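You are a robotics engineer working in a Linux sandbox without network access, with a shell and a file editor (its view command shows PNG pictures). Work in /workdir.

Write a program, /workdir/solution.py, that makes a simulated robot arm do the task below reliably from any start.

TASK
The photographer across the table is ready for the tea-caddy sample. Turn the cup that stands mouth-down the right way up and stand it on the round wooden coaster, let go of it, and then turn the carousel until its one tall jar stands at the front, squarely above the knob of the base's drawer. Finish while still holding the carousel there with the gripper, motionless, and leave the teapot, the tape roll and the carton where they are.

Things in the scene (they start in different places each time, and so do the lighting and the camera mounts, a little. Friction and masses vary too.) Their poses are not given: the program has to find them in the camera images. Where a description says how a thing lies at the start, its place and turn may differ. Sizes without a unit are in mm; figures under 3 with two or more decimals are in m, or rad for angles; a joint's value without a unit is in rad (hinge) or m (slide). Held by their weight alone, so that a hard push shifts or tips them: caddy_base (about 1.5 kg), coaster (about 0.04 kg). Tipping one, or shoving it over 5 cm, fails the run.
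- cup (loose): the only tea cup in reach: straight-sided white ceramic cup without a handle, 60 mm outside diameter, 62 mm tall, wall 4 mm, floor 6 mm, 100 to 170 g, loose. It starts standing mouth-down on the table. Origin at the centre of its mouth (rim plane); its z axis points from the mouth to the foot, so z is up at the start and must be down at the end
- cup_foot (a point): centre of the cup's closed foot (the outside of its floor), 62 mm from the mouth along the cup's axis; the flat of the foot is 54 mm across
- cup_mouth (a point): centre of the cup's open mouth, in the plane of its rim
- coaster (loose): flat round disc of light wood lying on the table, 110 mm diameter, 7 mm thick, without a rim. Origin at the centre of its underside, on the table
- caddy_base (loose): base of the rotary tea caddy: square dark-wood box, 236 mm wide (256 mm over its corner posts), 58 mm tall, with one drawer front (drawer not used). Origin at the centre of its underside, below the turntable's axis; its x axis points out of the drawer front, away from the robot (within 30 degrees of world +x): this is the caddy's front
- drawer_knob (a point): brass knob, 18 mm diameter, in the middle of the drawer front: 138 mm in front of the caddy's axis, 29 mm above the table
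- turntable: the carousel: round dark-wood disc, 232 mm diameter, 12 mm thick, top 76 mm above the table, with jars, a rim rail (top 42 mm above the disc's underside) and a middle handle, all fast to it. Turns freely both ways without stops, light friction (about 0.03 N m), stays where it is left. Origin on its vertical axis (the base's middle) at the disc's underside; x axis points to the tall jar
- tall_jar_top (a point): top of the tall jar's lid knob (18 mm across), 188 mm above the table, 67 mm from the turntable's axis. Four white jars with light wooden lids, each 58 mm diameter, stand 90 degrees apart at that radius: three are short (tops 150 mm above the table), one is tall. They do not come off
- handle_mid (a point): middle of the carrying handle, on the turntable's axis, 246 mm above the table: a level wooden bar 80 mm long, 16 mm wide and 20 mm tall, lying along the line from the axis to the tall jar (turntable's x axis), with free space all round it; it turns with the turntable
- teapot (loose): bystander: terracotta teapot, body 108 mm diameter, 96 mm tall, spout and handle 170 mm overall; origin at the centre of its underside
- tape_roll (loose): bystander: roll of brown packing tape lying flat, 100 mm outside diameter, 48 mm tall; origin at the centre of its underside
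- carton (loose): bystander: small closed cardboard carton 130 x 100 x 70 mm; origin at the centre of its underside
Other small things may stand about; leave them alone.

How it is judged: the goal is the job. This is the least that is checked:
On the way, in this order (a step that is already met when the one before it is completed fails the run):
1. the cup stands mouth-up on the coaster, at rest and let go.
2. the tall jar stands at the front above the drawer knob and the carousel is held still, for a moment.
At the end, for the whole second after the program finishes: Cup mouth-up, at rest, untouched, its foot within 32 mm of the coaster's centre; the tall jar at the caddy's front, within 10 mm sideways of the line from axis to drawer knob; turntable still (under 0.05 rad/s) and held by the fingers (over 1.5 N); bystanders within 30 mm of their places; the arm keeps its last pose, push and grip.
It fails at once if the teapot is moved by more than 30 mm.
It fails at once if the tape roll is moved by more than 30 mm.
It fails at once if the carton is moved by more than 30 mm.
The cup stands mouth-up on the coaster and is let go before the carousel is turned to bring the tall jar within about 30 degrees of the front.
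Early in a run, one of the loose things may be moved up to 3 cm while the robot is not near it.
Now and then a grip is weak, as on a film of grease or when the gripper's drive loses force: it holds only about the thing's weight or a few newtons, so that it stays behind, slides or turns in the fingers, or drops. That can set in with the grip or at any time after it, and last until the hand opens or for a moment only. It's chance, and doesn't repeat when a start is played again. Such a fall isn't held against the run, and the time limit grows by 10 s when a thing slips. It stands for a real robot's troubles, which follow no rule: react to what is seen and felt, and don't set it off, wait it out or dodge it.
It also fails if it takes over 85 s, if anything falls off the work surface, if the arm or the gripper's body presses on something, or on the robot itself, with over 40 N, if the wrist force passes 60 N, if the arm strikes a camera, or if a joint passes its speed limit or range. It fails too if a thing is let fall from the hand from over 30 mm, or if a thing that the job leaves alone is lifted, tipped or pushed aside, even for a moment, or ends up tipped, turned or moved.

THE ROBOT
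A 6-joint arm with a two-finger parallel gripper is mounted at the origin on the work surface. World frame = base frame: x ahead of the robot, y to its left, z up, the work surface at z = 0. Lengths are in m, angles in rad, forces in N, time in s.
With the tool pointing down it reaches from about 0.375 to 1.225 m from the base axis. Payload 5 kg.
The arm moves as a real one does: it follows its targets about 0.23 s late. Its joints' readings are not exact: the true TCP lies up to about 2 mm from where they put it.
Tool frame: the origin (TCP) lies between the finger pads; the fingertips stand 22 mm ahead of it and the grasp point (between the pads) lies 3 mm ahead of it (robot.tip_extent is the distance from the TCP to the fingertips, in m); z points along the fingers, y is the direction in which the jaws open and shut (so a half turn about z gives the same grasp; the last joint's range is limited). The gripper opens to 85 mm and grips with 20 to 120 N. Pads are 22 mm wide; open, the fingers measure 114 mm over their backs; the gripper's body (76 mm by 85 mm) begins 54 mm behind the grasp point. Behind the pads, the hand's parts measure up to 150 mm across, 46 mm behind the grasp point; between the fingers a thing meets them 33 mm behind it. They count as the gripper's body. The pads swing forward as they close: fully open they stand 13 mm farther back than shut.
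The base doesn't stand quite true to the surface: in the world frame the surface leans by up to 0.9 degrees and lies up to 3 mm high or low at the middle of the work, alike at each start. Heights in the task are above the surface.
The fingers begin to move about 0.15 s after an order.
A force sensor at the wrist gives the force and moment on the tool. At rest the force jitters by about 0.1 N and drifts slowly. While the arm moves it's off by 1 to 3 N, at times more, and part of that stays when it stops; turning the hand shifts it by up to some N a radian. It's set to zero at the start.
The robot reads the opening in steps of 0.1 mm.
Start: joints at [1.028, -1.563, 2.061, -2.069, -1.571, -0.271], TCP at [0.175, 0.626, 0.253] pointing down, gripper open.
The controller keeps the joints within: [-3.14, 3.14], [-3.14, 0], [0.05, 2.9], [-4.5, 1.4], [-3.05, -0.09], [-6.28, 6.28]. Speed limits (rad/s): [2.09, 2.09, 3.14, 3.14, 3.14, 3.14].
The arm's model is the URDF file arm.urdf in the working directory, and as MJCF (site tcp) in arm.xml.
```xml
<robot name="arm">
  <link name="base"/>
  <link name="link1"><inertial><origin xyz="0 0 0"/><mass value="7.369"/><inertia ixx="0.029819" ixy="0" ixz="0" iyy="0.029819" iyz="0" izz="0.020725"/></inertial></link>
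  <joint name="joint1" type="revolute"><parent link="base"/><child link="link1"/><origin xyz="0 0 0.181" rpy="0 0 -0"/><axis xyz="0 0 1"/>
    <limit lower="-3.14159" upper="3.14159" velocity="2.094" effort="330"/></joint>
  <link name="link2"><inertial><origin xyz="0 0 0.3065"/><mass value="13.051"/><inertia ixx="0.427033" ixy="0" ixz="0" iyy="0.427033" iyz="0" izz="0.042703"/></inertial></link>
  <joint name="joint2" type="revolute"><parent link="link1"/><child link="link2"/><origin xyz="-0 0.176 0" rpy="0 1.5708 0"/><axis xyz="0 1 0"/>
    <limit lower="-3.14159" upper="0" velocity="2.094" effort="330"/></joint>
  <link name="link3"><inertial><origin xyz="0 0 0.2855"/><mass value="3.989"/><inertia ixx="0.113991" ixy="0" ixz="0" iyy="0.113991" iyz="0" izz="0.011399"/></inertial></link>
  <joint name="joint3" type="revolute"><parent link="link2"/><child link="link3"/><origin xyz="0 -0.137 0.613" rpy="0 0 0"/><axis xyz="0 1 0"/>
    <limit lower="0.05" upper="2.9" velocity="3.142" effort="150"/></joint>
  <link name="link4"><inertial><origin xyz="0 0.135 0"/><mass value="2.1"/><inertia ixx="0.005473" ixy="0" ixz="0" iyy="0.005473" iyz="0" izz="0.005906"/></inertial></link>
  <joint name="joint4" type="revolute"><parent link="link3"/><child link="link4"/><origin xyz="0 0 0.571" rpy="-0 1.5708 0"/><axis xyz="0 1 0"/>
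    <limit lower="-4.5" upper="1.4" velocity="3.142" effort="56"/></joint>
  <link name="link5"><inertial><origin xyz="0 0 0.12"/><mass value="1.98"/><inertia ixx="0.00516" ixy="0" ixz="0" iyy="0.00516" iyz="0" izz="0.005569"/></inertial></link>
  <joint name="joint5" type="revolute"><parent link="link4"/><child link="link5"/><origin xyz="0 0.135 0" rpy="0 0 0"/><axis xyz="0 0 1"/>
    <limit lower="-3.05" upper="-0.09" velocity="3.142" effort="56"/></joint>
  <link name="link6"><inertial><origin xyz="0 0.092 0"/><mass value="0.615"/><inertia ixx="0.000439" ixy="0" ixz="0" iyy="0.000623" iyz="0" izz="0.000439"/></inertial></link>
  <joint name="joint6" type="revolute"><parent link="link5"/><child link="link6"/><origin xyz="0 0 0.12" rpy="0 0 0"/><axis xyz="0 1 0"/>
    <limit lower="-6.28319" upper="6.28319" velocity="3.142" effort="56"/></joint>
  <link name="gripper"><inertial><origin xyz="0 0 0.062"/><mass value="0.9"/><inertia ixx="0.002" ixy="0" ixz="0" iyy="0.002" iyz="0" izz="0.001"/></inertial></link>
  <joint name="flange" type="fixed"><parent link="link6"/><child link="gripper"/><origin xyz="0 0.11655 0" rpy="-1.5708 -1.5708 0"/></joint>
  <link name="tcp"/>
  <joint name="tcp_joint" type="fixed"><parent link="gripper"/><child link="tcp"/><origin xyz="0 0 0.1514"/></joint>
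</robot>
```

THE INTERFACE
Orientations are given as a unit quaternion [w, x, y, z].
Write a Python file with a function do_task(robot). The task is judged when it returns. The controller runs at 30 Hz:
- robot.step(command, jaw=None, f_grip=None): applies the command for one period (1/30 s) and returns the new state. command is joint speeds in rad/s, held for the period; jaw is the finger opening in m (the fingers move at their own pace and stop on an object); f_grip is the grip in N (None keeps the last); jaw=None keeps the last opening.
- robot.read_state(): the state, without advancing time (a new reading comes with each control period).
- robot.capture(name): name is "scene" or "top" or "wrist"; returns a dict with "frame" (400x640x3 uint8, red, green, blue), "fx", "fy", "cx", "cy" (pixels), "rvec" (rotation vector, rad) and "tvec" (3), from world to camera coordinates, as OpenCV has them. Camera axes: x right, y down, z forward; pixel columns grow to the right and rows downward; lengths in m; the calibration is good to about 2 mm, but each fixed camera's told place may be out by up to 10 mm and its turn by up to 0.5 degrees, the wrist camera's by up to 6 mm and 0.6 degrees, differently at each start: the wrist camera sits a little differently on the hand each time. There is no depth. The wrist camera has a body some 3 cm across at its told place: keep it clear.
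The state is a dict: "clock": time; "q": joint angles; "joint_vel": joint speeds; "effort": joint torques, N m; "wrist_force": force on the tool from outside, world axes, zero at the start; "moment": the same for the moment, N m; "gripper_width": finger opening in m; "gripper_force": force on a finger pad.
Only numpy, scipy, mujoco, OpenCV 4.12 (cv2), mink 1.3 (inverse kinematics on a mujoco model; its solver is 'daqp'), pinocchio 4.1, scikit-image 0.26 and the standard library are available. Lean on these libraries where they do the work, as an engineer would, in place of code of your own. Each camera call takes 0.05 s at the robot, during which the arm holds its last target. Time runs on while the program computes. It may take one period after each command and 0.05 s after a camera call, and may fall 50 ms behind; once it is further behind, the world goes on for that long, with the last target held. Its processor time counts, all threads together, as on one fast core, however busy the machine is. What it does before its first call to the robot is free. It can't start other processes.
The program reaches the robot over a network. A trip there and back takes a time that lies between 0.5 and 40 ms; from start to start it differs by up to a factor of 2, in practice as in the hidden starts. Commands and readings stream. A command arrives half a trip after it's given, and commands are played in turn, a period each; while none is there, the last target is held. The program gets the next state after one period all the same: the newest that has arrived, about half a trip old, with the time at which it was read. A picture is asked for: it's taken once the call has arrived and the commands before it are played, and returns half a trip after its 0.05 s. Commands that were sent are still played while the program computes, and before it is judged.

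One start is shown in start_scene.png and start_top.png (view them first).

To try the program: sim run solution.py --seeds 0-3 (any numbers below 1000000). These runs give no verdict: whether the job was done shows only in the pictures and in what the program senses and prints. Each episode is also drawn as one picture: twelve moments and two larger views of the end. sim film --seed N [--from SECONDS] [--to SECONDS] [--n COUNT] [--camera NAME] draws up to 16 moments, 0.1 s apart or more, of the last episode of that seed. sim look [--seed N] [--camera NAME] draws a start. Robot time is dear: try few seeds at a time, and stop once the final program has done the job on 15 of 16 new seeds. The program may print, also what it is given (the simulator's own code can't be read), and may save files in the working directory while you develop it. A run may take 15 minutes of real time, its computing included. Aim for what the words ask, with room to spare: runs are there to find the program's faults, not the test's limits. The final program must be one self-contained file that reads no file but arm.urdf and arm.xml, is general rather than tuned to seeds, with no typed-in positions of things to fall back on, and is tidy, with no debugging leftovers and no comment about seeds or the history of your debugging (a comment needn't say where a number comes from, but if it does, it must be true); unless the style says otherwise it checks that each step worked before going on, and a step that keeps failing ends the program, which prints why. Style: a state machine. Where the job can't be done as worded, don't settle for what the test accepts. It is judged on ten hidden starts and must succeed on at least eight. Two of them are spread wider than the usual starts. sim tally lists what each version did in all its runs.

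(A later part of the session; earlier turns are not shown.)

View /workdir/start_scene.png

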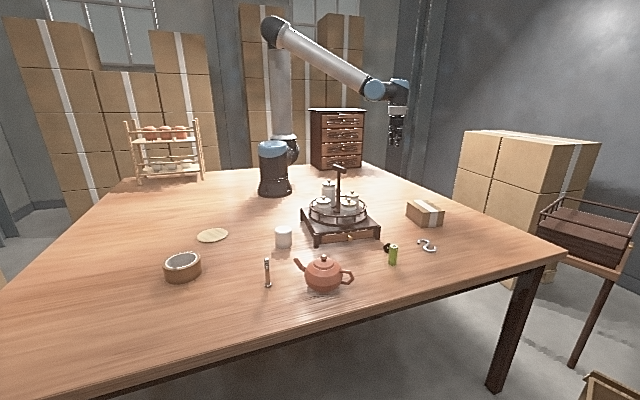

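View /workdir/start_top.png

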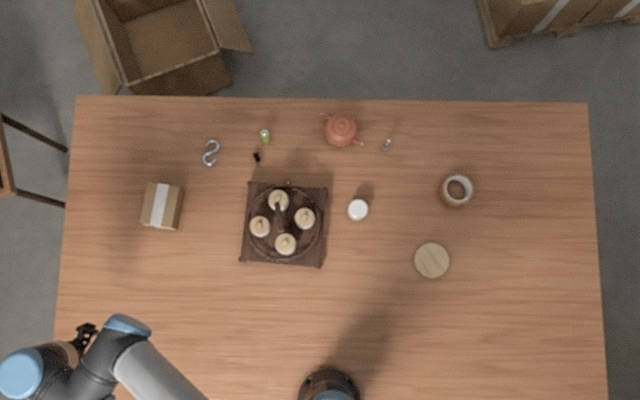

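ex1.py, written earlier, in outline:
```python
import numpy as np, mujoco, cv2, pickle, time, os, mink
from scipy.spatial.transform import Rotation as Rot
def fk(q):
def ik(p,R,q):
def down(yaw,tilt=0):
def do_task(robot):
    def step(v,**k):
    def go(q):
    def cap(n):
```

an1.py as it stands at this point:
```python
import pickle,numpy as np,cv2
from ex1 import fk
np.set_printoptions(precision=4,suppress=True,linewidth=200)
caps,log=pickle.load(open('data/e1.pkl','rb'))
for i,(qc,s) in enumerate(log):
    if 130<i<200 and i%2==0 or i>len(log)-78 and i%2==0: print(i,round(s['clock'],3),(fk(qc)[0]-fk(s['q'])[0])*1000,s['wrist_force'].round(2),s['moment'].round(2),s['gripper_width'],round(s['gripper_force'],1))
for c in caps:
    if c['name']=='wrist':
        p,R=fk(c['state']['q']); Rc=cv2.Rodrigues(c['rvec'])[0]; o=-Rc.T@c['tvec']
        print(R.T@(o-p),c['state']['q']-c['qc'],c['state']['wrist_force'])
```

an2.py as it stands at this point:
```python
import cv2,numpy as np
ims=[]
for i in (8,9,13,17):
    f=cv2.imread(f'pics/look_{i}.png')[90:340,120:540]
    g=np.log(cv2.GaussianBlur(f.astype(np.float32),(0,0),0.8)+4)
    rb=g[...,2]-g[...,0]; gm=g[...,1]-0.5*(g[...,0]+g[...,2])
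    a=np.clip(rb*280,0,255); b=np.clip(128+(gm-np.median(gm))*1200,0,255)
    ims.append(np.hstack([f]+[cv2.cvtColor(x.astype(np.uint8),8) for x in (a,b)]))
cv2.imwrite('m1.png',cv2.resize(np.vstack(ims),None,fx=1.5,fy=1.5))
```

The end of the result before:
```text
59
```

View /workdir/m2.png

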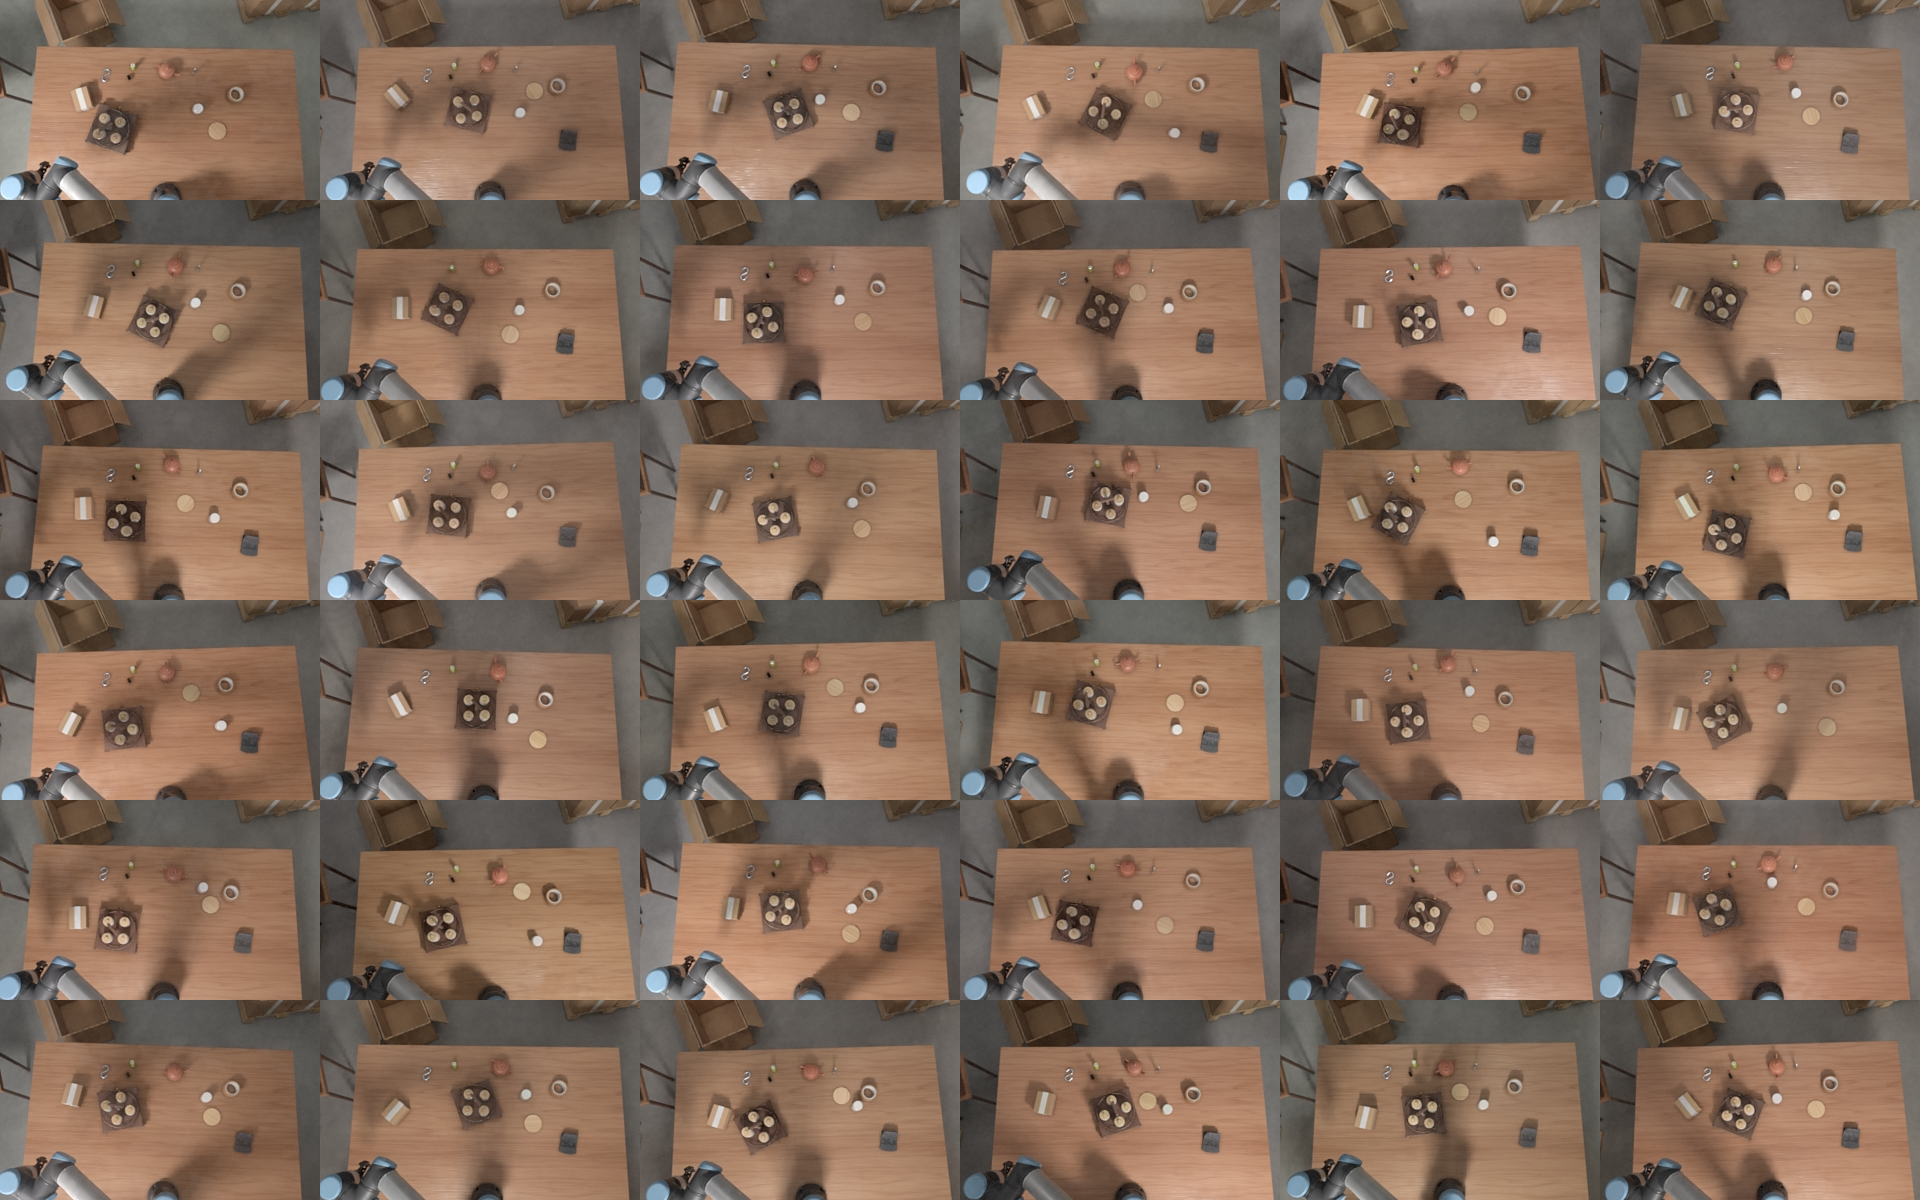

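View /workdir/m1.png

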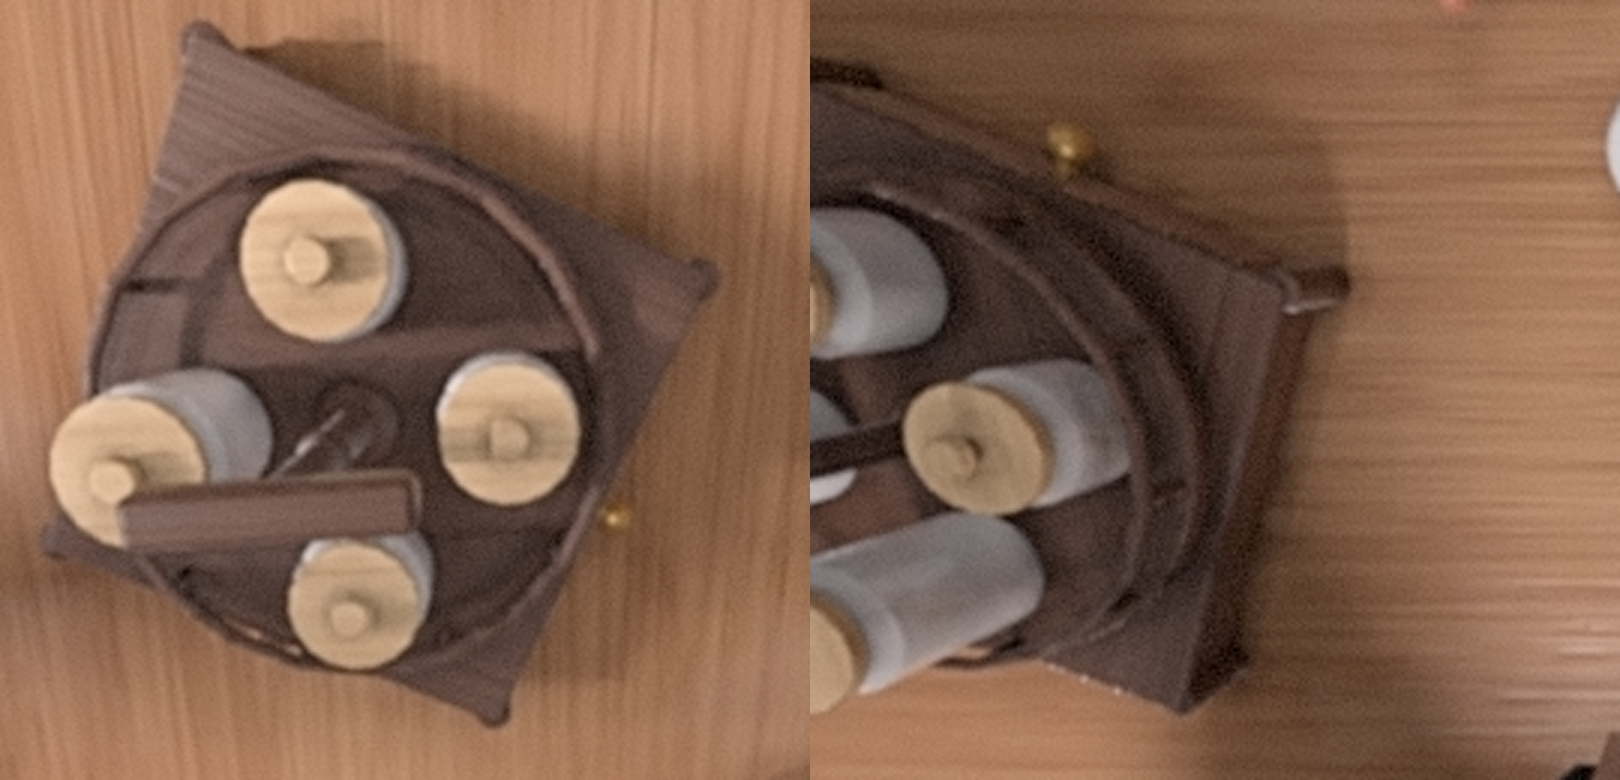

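```bash
cd /workdir; cat > p0.py <<'E'
"""Stand the tea cup mouth-up on the coaster, then turn the caddy's tall jar to the front.

The hand cannot reach under the cup, so the cup is righted in two quarter turns: it is gripped with
the hand leaning 45 degrees, the hand swings over to lean the other way, and the cup is laid on its
side; a second such turn stands it up. Every cup move starts from a fresh look, so a cup that slips
is picked up again however it lies. The top camera gives the layout, the wrist camera exact poses.
"""
from dataclasses import dataclass
from functools import cached_property

import cv2
import mink
import mujoco
import numpy as np
from scipy.interpolate import CubicSpline
from scipy.ndimage import distance_transform_edt, map_coordinates
from scipy.optimize import least_squares
from scipy.spatial.transform import Rotation

cv2.setNumThreads(1)

DT = 1 / 30
UP = np.array([0.0, 0.0, 1.0])

# Sizes of the things (m).
CUP_R, CUP_H, CUP_WALL, CUP_FOOT_R = 0.030, 0.062, 0.004, 0.027
COASTER_R, COASTER_H = 0.055, 0.007
BASE_HALF, BASE_H, RAIL_R, RAIL_H = 0.118, 0.058, 0.116, 0.106
KNOB_REACH, KNOB_H = 0.138, 0.029
JAR_RING, LID_R, LID_H, SHORT_LID_Z, TALL_LID_Z = 0.067, 0.027, 0.006, 0.137, 0.175
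BAR_Z, BAR_WIDTH = 0.246, 0.016


class Failure(Exception):
    """The job cannot go on; the message says why."""


def wrap(angle):
    return (angle + np.pi) % (2 * np.pi) - np.pi


def heading(angle):
    return np.array([np.cos(angle), np.sin(angle), 0.0])


def bearing(vector):
    return np.arctan2(vector[1], vector[0])


def at_height(point, z):
    return np.array([point[0], point[1], z])


def rotation(rotvec):
    return cv2.Rodrigues(np.asarray(rotvec, float))[0]


E
cat > p1.py <<'E'
# ---------------------------------------------------------------------------------- pictures

class View:
    """One picture, its camera, and the colour cues that make each thing brighter than its surround."""

    def __init__(self, shot, hidden):
        self.rgb = cv2.GaussianBlur(shot["frame"].astype(np.float32), (0, 0), 0.8)
        self.focal = np.array([shot["fx"], shot["fy"]])
        self.centre = np.array([shot["cx"], shot["cy"]])
        self.told = rotation(shot["rvec"]), np.ravel(shot["tvec"])
        self.correct(np.zeros(6))
        self.visible = np.ones(self.rgb.shape[:2], np.uint8)
        for part in hidden:
            points = part @ self.R.T + self.t
            pixels = self.project(part[points[:, 2] > 0.02])
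            cv2.fillConvexPoly(self.visible, cv2.convexHull(pixels.astype(np.int32)), 0)

    def correct(self, error):
        """Allow for the camera's mounting error: a shift and a rotation vector in its own axes."""
        turn = rotation(error[3:])
        self.R, self.t = turn @ self.told[0], turn @ self.told[1] + error[:3]

    @property
    def eye(self):
        return -self.R.T @ self.t

    def project(self, points):
        local = points @ self.R.T + self.t
        return local[..., :2] / local[..., 2:] * self.focal + self.centre

    def on_plane(self, pixel, z):
        ray = self.R.T @ np.append((pixel - self.centre) / self.focal, 1.0)
        return self.eye + ray * (z - self.eye[2]) / ray[2]

    @cached_property
    def log(self):
        return np.log(self.rgb + 4)

    @cached_property
    def dark(self):
        return -self.log[..., 0]

    @cached_property
    def yellow(self):
        """High on light wood and brass, low on terracotta, and much the same in shadow."""
        return self.log[..., 1] - (self.log[..., 0] + self.log[..., 2]) / 2

    @cached_property
    def lid(self):
        return (self.rgb[..., 1] - self.rgb[..., 2]) / 50

    @cached_property
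    def grey(self):
        """0 on the table's wood, 1 on anything without colour."""
        redness = self.log[..., 0] - self.log[..., 2]
        return 1 - redness / max(np.percentile(redness[::8, ::8], 65), 0.4)

    @cached_property
    def white(self):
        """Like grey, but 0 on dark things such as the fingers."""
        level = np.median(self.rgb[::8, ::8, 1])
        return np.clip(self.grey, 0, 0.8) / 0.8 * np.clip(self.rgb[..., 2] / level * 3 - 1.2, 0, 1)


def sample(image, pixels):
    pixels = np.asarray(pixels, np.float32)
    grid = pixels if pixels.ndim == 3 else pixels[None]
    return cv2.remap(image, grid, None, cv2.INTER_LINEAR).reshape(pixels.shape[:-1])


ANGLES = np.linspace(0, 2 * np.pi, 48, endpoint=False)
UNIT_RING = np.stack([np.cos(ANGLES), np.sin(ANGLES), 0 * ANGLES], axis=1)


def ring(centre, radius, axis=UP):
    side = np.array([-axis[1], axis[0], 0.0]) if abs(axis[2]) < 0.8 else np.array([axis[2], 0.0, -axis[0]])
    side /= np.linalg.norm(side)
    return centre + radius * UNIT_RING @ np.array([side, np.cross(axis, side), axis])


def disc_shape(centre, top, radius, thickness):
    rim = at_height(centre, top) + radius * UNIT_RING
    return np.vstack([rim, rim - thickness * UP])


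def cup_shape(centre, axis):
    """Points whose hull is the cup; axis points from the foot to the mouth."""
    foot = centre - axis * CUP_H / 2
    rim = ring(np.zeros(3), 1.0, axis)
    return np.vstack([foot + CUP_FOOT_R * rim, foot + (CUP_R - CUP_FOOT_R) * axis + CUP_R * rim,
                      foot + CUP_H * axis + CUP_R * rim])


def base_shape(centre, yaw):
    return at_height(centre, BASE_H) + np.array(
        [np.sqrt(2) * BASE_HALF * heading(yaw + np.pi / 4 + k * np.pi / 2) for k in range(4)])


def lid_shapes(centre, jar):
    return [disc_shape(centre + JAR_RING * heading(jar + k * np.pi / 2),
                       SHORT_LID_Z if k else TALL_LID_Z, LID_R, LID_H) for k in range(4)]


EDGE_STEP = {"white": 0.15, "yellow": 0.012, "lid": 0.12, "dark": 0.15}


class Outline:
    """Points round a convex shape's silhouette, each matched to the best edge within reach."""

    def __init__(self, view, cue, pixels, reach, count=48):
        hull = cv2.convexHull(pixels.astype(np.float32), returnPoints=False)[:, 0]
        following = np.roll(hull, -1)
        sides = pixels[following] - pixels[hull]
        lengths = np.linalg.norm(sides, axis=1)
        ends = np.cumsum(lengths)
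        along = (np.arange(count) + 0.5) / count * ends[-1]
        k = np.searchsorted(ends, along)
        self.a, self.b = hull[k], following[k]
        self.share = (1 - (ends[k] - along) / lengths[k])[:, None]
        self.normals = sides[k, ::-1] * [1, -1] / lengths[k, None]
        points = self.points(pixels)
        offsets = np.arange(-reach - 1.5, reach + 1.6, 0.5)
        lines = points[:, None] + offsets[:, None] * self.normals[:, None]
        profile = sample(getattr(view, cue), lines)
        step = profile[:, :-4] - profile[:, 4:]
        offsets, rows = offsets[2:-2], np.arange(count)
        best = 1 + np.argmax((step * (1 - 0.4 * (offsets / (reach + 1)) ** 2))[:, 1:-1], axis=1)
        before, peak, after = (step[rows, best + i] for i in (-1, 0, 1))
        refinement = np.clip((after - before) / np.maximum(2 * (2 * peak - before - after), 1e-9), -0.5, 0.5)
        self.edges = points + (offsets[best] + 0.5 * refinement)[:, None] * self.normals
        self.seen = sample(view.visible, points) > 0
        self.found = self.seen & (peak > EDGE_STEP[cue])

    def points(self, pixels):
        return pixels[self.a] * (1 - self.share) + pixels[self.b] * self.share

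    def gaps(self, pixels):
        return np.sum((self.points(pixels) - self.edges) * self.normals, axis=1)[self.found]


def fit_outlines(model, start, spread, reaches):
    """Fit parameters so that model(x), a list of (view, cue, pixels), lies on the pictures' edges.

    spread is the prior standard deviation of each parameter about start. Returns the parameters and,
    for each shape, the share of its visible outline that lies on an edge.
    """
    start, spread = np.asarray(start, float), np.asarray(spread, float)
    z = np.zeros(len(start))
    for reach in reaches:
        outlines = [Outline(*shape, reach) for shape in model(start + z * spread)]

        def residuals(z):
            shapes = model(start + z * spread)
            return np.concatenate([o.gaps(s[2]) for o, s in zip(outlines, shapes)] + [z])

        z = least_squares(residuals, z, loss="cauchy", f_scale=reach / 3, max_nfev=4).x
    x = start + z * spread
    support = []
    for view, cue, pixels in model(x):
        outline = Outline(view, cue, pixels, 3)
        support.append(np.sum(np.abs(outline.gaps(pixels)) < 1.8) / max(outline.seen.sum(), 16))
    return x, np.array(support)


# ---------------------------------------------------------------------------------- layout from above

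CELL = 0.004
GRID = np.stack(np.meshgrid(np.arange(0.1, 1.05, CELL), np.arange(-0.85, 0.85, CELL), indexing="ij"), axis=-1)
IN_REACH = np.abs(np.linalg.norm(GRID, axis=-1) - 0.65) < 0.35


def rectify(view, image, z):
    """The image resampled on GRID at height z."""
    return sample(image, view.project(np.dstack([GRID, np.full(GRID.shape[:2], z)])))


def shifted(image, offset):
    return np.roll(image, -np.round(offset[:2] / CELL).astype(int), axis=(0, 1))


def blob_score(image, inner, outer):
    """How far a round patch stands above its surround, going by the weakest sectors."""
    image = cv2.blur(image, (3, 3))
    steps = np.sort([shifted(image, inner * d) - shifted(image, outer * d) for d in UNIT_RING[::4]], axis=0)
    return steps[1:7].mean(axis=0)


def best_cell(score, allowed, threshold):
    score = np.where(allowed & IN_REACH, cv2.blur(score, (3, 3)), -np.inf)
    cell = np.unravel_index(np.argmax(score), score.shape)
    return at_height(GRID[cell], 0.0) if score[cell] > threshold else None


def away_from(point, distance):
    return np.linalg.norm(GRID - point[:2], axis=-1) > distance


def spot_caddy(view):
    """The caddy's axis, from its four light lids on dark wood, and their bearing up to a quarter turn."""
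    lids = blob_score(rectify(view, view.lid - view.dark, SHORT_LID_Z + 0.01), 0.018, 0.042)
    lids = cv2.dilate(lids, np.ones((3, 3)))
    turns = np.arange(0, np.pi / 2, np.pi / 36)
    scores = np.array([np.min([shifted(lids, JAR_RING * heading(turn + k * np.pi / 2)) for k in range(4)], axis=0)
                       for turn in turns])
    centre = best_cell(scores.max(axis=0), IN_REACH, 0.2)
    if centre is None:
        raise Failure("the caddy is not in the top camera's picture")
    row, column = np.round((centre[:2] - GRID[0, 0]) / CELL).astype(int)
    return centre, turns[np.argmax(scores[:, row, column])]


def spot_base(view, centre):
    """The base's centre and yaw, up to a quarter turn."""
    def contrast(yaw):
        corners = base_shape(centre, yaw)
        rim = np.concatenate([np.linspace(corners[k - 1], corners[k], 12) for k in range(4)])
        outward = (rim - at_height(centre, BASE_H)) * 0.1
        return np.mean(sample(view.dark, view.project(rim - outward)) - sample(view.dark, view.project(rim + outward)))

    yaw = max(np.arange(-np.pi / 4, np.pi / 4, 0.04), key=contrast)
    x, _ = fit_outlines(lambda x: [(view, "dark", view.project(base_shape(x, x[2])))],
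                        [*centre[:2], yaw], [0.02, 0.02, 0.2], (4, 2))
    return at_height(x, 0.0), x[2]


def spot_cup(view, caddy):
    white = rectify(view, view.white * view.visible, CUP_H * 0.8)
    score = blob_score(white, 0.016, 0.052) * cv2.erode(white, np.ones((5, 5)))
    return best_cell(score, away_from(caddy, BASE_HALF), 0.4)


def spot_coaster(view, caddy):
    score = blob_score(rectify(view, view.yellow, COASTER_H), COASTER_R - 0.012, COASTER_R + 0.012)
    stripe = cv2.dilate(rectify(view, view.white, COASTER_H), np.ones((15, 15))) > 0.7
    return best_cell(score, away_from(caddy, BASE_HALF) & ~stripe, 0.015)


def spot_clutter(view):
    """Cells of GRID that are not bare table, and the cells that the arm does not hide."""
    yellow, grey, dark = (rectify(view, cue, 0.03) for cue in (view.yellow, view.grey, view.dark))
    seen = rectify(view, view.visible, 0.03) > 0
    yellow = cv2.blur(yellow, (3, 3))
    bare = seen & IN_REACH & (np.abs(grey) < 0.3)
    clutter = ((np.abs(yellow - np.median(yellow[bare])) > 0.035) | (grey > 0.45)
               | (dark - np.median(dark[bare]) > 1.1))
    return clutter & seen, seen


E
cat p0.py p1.py > vis.py
cat > t1.py <<'E'
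from vis import *
import pickle,time
c0=pickle.load(open('data/e1.pkl','rb'))[0][0]
ims=[]
for i in range(8,56):
    c=dict(c0); c['frame']=cv2.imread(f'pics/look_{i}.png')[...,::-1].copy()
    t=time.process_time()
    v=View(c,[]); cad,jar=spot_caddy(v); cad,yaw=spot_base(v,cad); cup=spot_cup(v,cad); co=spot_coaster(v,cad); cl,seen=spot_clutter(v)
    t=time.process_time()-t
    im=rectify(v,v.rgb[...,0],0.03); im=np.dstack([rectify(v,v.rgb[...,k].copy(),0.03) for k in (2,1,0)]).astype(np.uint8)
    cs,_=cv2.findContours(cl.astype(np.uint8),cv2.RETR_LIST,1); cv2.drawContours(im,cs,-1,(0,0,255),1)
    P=lambda p:tuple(int(a) for a in np.round((p[:2]-GRID[0,0])/CELL)[::-1])
    if cup is None or co is None: print(i,'miss',cup,co); continue
    cv2.circle(im,P(cup),3,(255,0,0),-1); cv2.circle(im,P(co),3,(0,255,0),-1)
    cv2.polylines(im,[np.array([P(p) for p in base_shape(cad,yaw)])],True,(255,255,0))
    for k in range(4): cv2.circle(im,P(cad+JAR_RING*heading(jar+k*np.pi/2)),2,(255,0,0),-1)
    ims.append(im[::-1,::-1][10:220,50:370])
print(t)
cv2.imwrite('m1.png',np.vstack([np.hstack(ims[i:i+6]) for i in range(0,len(ims)-5,6)]))
E
python t1.py
```

View /workdir/m1.png

```text
14 miss [ 0.556 -0.234  0.   ] None
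0.0724920959999995
```

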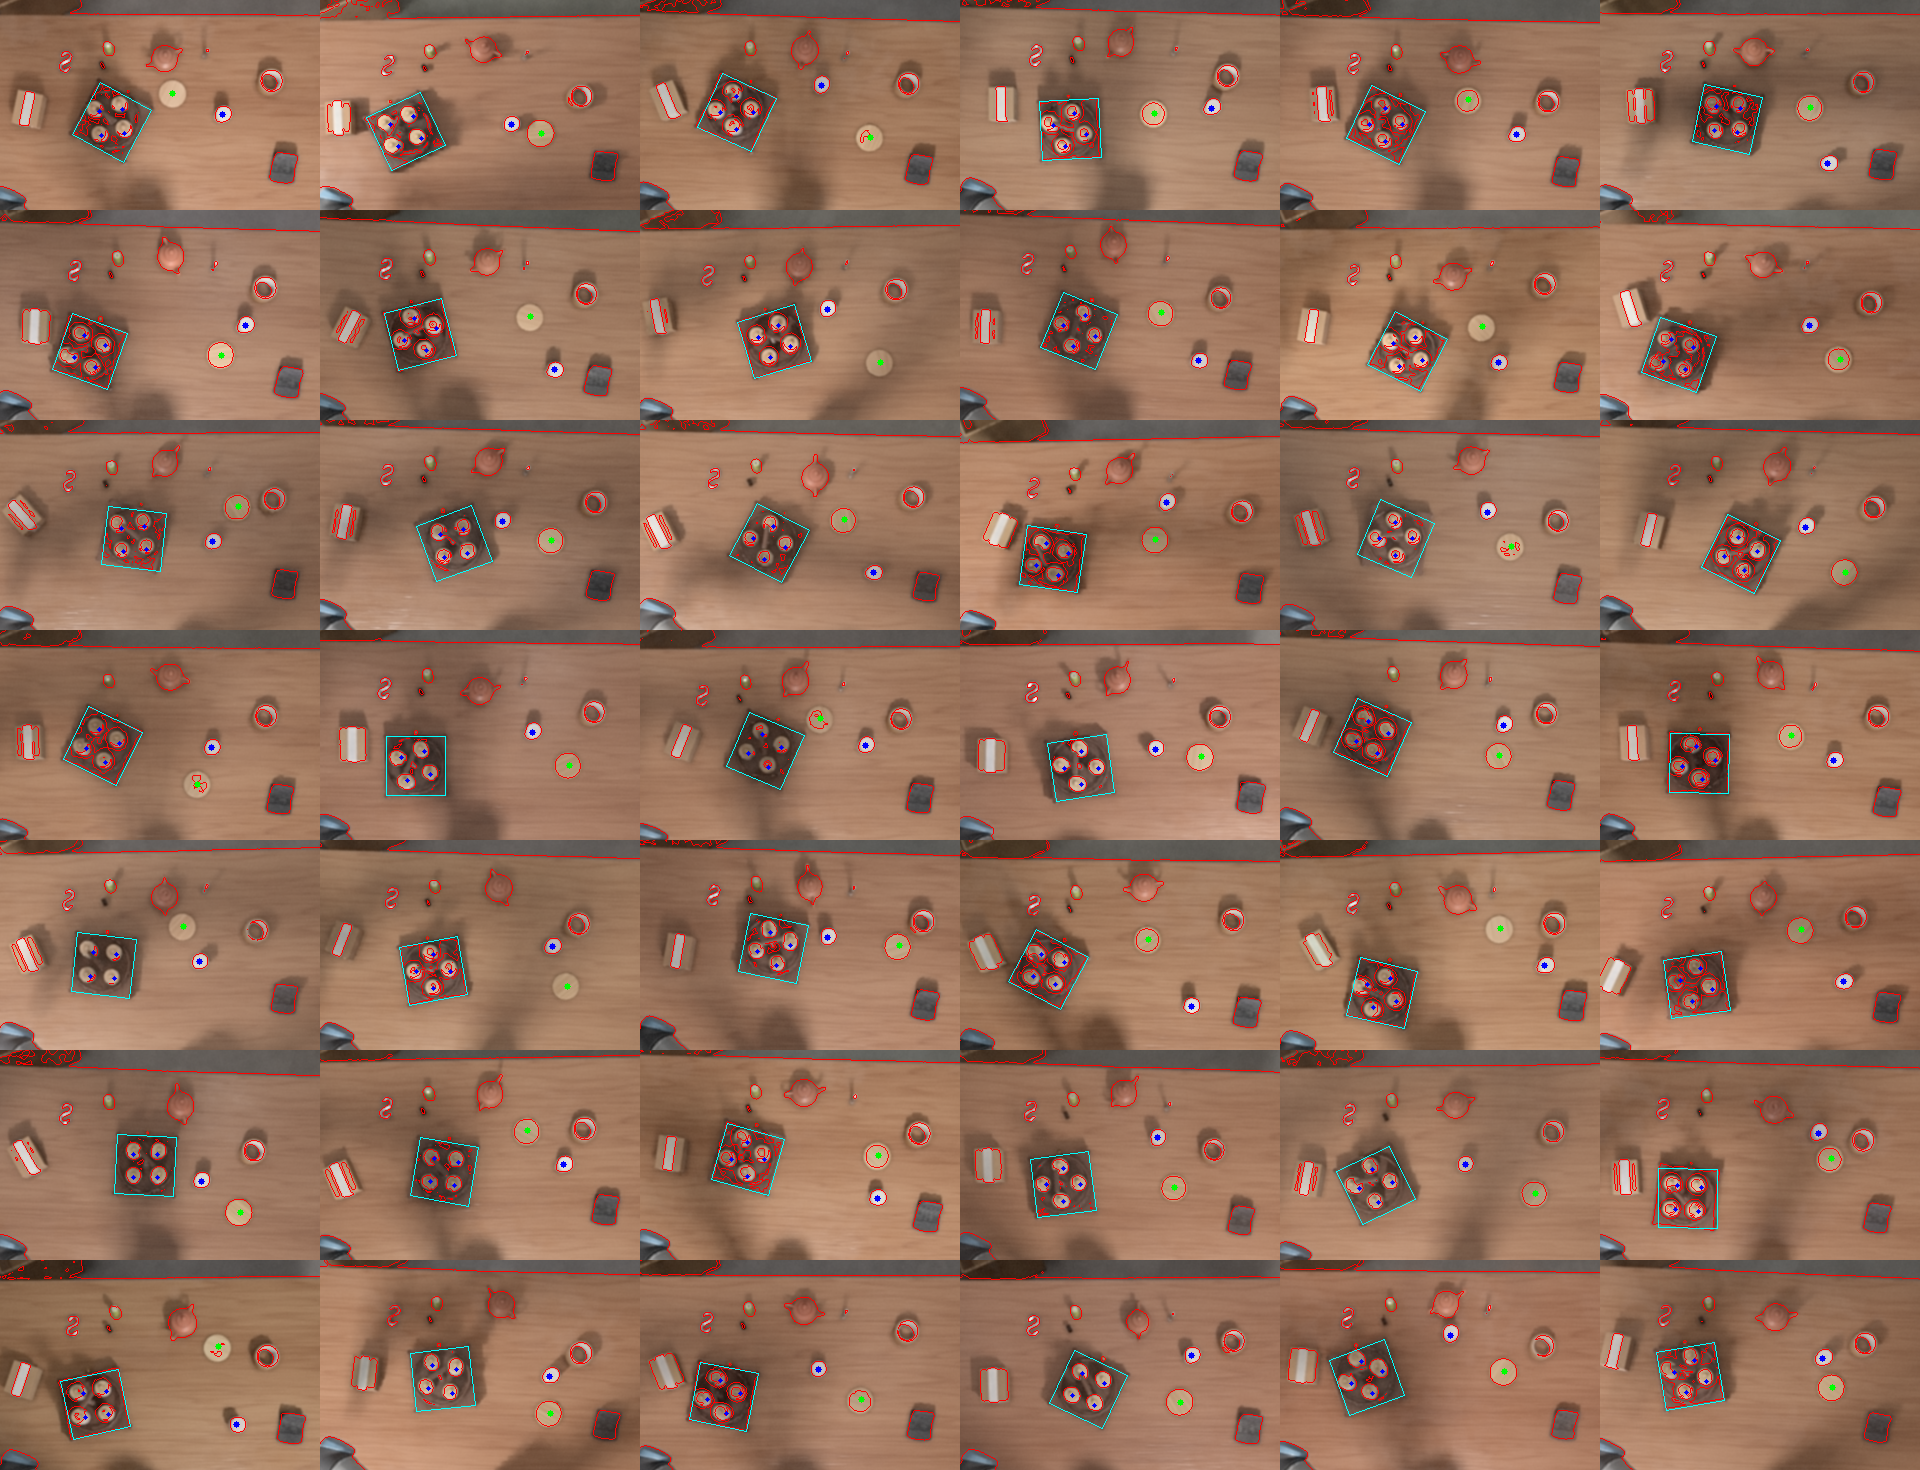

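```bash
cd /workdir; cat > t2.py <<'E'
from vis import *
import vis,pickle,time
c0=pickle.load(open('data/e1.pkl','rb'))[0][0]
rows=[]
for i in range(8,56):
    c=dict(c0); c['frame']=cv2.imread(f'pics/look_{i}.png')[...,::-1].copy()
    v=View(c,[]); cad,jar=spot_caddy(v); co0=None; r=[]
    for w in (0.15,0.3,0.4,0.5):
        y=v.log[...,1]-(1-w)*v.log[...,0]-w*v.log[...,2]
        s=blob_score(rectify(v,y,COASTER_H),.043,.067)
        stripe = cv2.dilate(rectify(v, v.white, COASTER_H), np.ones((15, 15))) > 0.7
        ok=away_from(cad, BASE_HALF) & ~stripe&IN_REACH
        s=cv2.blur(s,(3,3)); p=best_cell(s,ok,-1)
        yy=cv2.blur(rectify(v,y,.03),(3,3)); bare=ok&(GRID[...,0]<.8)&away_from(cad,.2)&away_from(p,.08)&(np.abs(GRID[...,1])<.35)&(GRID[...,0]<.55)
        r+=[s[ok].max(),s[ok&away_from(p,.06)].max(),np.percentile(np.abs(yy[bare]-np.median(yy[bare])),97)]
    rows.append(r)
np.set_printoptions(precision=3,suppress=True,linewidth=200)
rows=np.array(rows); print(rows.min(0),np.median(rows,0),rows.max(0),sep='\n')
E
python t2.py
```

```text
[0.042 0.005 0.013 0.032 0.004 0.01  0.023 0.003 0.008 0.012 0.003 0.006]
[0.079 0.014 0.024 0.06  0.009 0.016 0.05  0.006 0.011 0.039 0.006 0.008]
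[0.139 0.087 0.097 0.088 0.071 0.083 0.078 0.054 0.016 0.067 0.02  0.013]
```

```bash
cd /workdir; sed -i 's|return self.log\[..., 1\] - (self.log\[..., 0\] + self.log\[..., 2\]) / 2|return self.log @ np.float32([-0.6, 1, -0.4])|; s|np.ones((15, 15))) > 0.7|np.ones((15, 15))) > 0.6|; s|~stripe, 0.015|~stripe, 0.012|; s|> 0.035) . (grey|> 0.03) \| (grey|' p1.py; cat p0.py p1.py > vis.py
sed -i 's/> 0.7/> 0.6/; s/(0.15,0.3,0.4,0.5)/(0.4,)/' t2.py; echo 'print(rows[np.argsort(rows[:,0]/rows[:,1])[:5]])' >> t2.py; python t2.py
cat > t3.py <<'E'
from vis import *
import pickle,time
from ex1 import fk
np.set_printoptions(precision=2,suppress=True,linewidth=200)
def hand(q):
    p,R=fk(q)
    box=lambda x,y,z:np.array([[a,b,c] for a in x for b in y for c in z])@R.T+p
    return [box((-.016,.016),(.038,.062),(-.04,.014)),box((-.016,.016),(-.038,-.062),(-.04,.014)),box((-.024,.024),(-.08,.08),(-.07,-.03))]
out=[]
for e in range(4):
    caps,_=pickle.load(open(f'data/e{e}.pkl','rb'))
    top=View(caps[0],[]); cad,jar=spot_caddy(top); cad,yaw=spot_base(top,cad); cup=spot_cup(top,cad); co=spot_coaster(top,cad)
    W=[View(c,hand(c['state']['q'])) for c in caps[3:9]]
    told=[w.told for w in W]
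    def lids(v,c,j,z1=SHORT_LID_Z,r=LID_R): return [(v,'lid',v.project(disc_shape(c+JAR_RING*heading(j+k*np.pi/2),z1+(0 if k else .038),r,LID_H))) for k in range(4)]
    best=[]
    for k in range(4):
        x,s=fit_outlines(lambda x:lids(W[0],at_height(x,0),x[2]),[*cad[:2],jar+k*np.pi/2],[.02,.02,.1],(12,5))
        best.append((s.sum(),x)); print(s,end=' ')
    x=max(best,key=lambda b:b[0])[1]; print()
    def model(x):
        T=rotation([x[17],x[18],0]); t=np.array([.55,0,x[16]])-T@[.55,0,0]
        for w,(R0,t0) in zip(W,told): w.told=(R0@T,R0@t+t0); w.correct(x[:6])
        c=at_height(x[6:8],0); S=[]
        for v in W[:2]: S+=lids(v,c,x[8],x[14],x[15])
        S.append((W[0],'dark',W[0].project(base_shape(c,x[9]))))
        for v in W[2:]: S.append((v,'white',v.project(cup_shape(at_height(x[10:12],.031),-UP))))
        for v in W[2:4]: S.append((v,'yellow',v.project(disc_shape(x[12:14],.007,.055,.007))))
        return S
    t=time.process_time()
    x0=np.r_[np.zeros(6),x,yaw,cup[:2],co[:2],SHORT_LID_Z,LID_R,0,0,0]
    x,s=fit_outlines(model,x0,[.003]*3+[.005]*3+[.02,.02,.1,.1]+[.02]*4+[.01,.003,.003,.01,.01],(16,8,4,3))
    print(time.process_time()-t,s); print('mount',x[:3]*1e3,np.degrees(x[3:6]),'d',(x-x0)[6:14]*1e3,'lid',x[14:16]*1e3,'plane',x[16]*1e3,np.degrees(x[17:]))
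    ims={id(v):v.rgb[...,::-1].astype(np.uint8).copy() for v in W}
    for v,cue,px in model(x):
        o=Outline(v,cue,px,3)
        print(round(np.mean(o.gaps(px)),2) if o.found.any() else None,end=' ')
        for p,f in zip(o.points(px),o.found): cv2.circle(ims[id(v)],tuple(int(a) for a in p.round()),1,(0,255,0) if f else (0,0,255),-1)
    print()
    for v in W: ims[id(v)][v.visible==0]//=2
    out.append(np.hstack([ims[id(W[i])] for i in (0,1,3)]))
cv2.imwrite('m1.png',np.vstack(out))
E
python t3.py
```

View /workdir/m1.png

```text
[0.023 0.003 0.008]
[0.05  0.005 0.011]
[0.078 0.054 0.016]
[[0.063 0.054 0.012]
 [0.044 0.026 0.016]
 [0.049 0.025 0.012]
 [0.057 0.026 0.012]
 [0.025 0.005 0.011]]
[0.4  1.   0.06 0.9 ] [0.29 0.04 0.9  1.  ] [0.48 0.9  1.   1.  ] [0.12 1.   1.   0.06] 
0.7683884589999999 [0.5  0.9  1.   1.   0.   0.95 1.   0.5  0.29 1.   0.94 0.94 1.   1.   0.  ]
mount [-1.54  1.92  0.27] [-0.47  0.4   0.28] d [ -3.29   4.99   3.18 -15.34 -12.36  -1.57  -1.59  25.05] lid [131.75  26.71] plane 0.1858769092773853 [0.27 0.8 ]
0.1 0.18 -0.08 -0.05 None 0.02 0.03 -0.71 -0.89 -0.21 0.36 0.08 -0.11 -0.16 None 
[0.38 1.   0.03 0.83] [0.23 0.   0.88 1.  ] [0.45 0.85 1.   1.  ] [0.04 1.   1.   0.03] 
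0.8138873869999999 [0.45 0.85 1.   1.   0.64 1.   1.   0.38 0.3  0.94 0.98 0.96 1.   1.   1.  ]
mount [-1.59  2.08 -0.23] [-0.35  0.22 -0.18] d [-2.16  4.44 -7.76 37.76  2.64 12.19 -4.09 -2.34] lid [133.99  26.67] plane 0.6958745173387925 [0.07 1.14]
0.11 0.05 0.03 0.04 -0.06 -0.07 0.07 -0.37 -1.11 0.07 0.38 0.2 0.0 -0.2 0.39 
[1.   0.65 0.9  1.  ] [0.12 0.9  1.   0.21] [0.04 1.   0.17 0.65] [0.21 0.27 0.56 0.9 ] 
0.6148356009999998 [1.   0.65 0.9  1.   0.   0.   0.   1.   0.33 0.85 0.69 0.71 0.96 1.   0.94]
mount [-1.1   0.47 -0.78] [-0.04 -0.06  0.02] d [  1.65   0.42   1.86 -12.65 -20.14  10.49  -1.34   7.62] lid [136.14  26.72] plane 0.8887562678405113 [-0.08  0.06]
0.09 -0.02 0.04 -0.07 None None None -0.02 -1.13 0.28 0.65 0.22 -0.01 -0.47 0.23 
[0.25 0.35 1.   0.81] [0.9  1.   0.81 1.  ] [0.19 0.81 1.   0.23] [0.1  0.83 0.54 0.21] 
0.5753470310000006 [0.92 1.   0.81 1.   0.29 1.   1.   1.   0.49 0.96 0.62 0.5  0.62 1.   0.95]
mount [-5.66 -2.58 -0.75] [-1.01  0.06  0.13] d [  5.01   3.83  14.34  -2.89  -0.77 -37.21   8.12 -20.79] lid [131.11  26.82] plane -0.12584387349134454 [0.47 0.27]
0.16 -0.09 -0.08 0.04 -0.0 0.14 -0.22 0.14 -0.42 -0.02 0.06 -0.14 -0.25 -0.26 0.12
```

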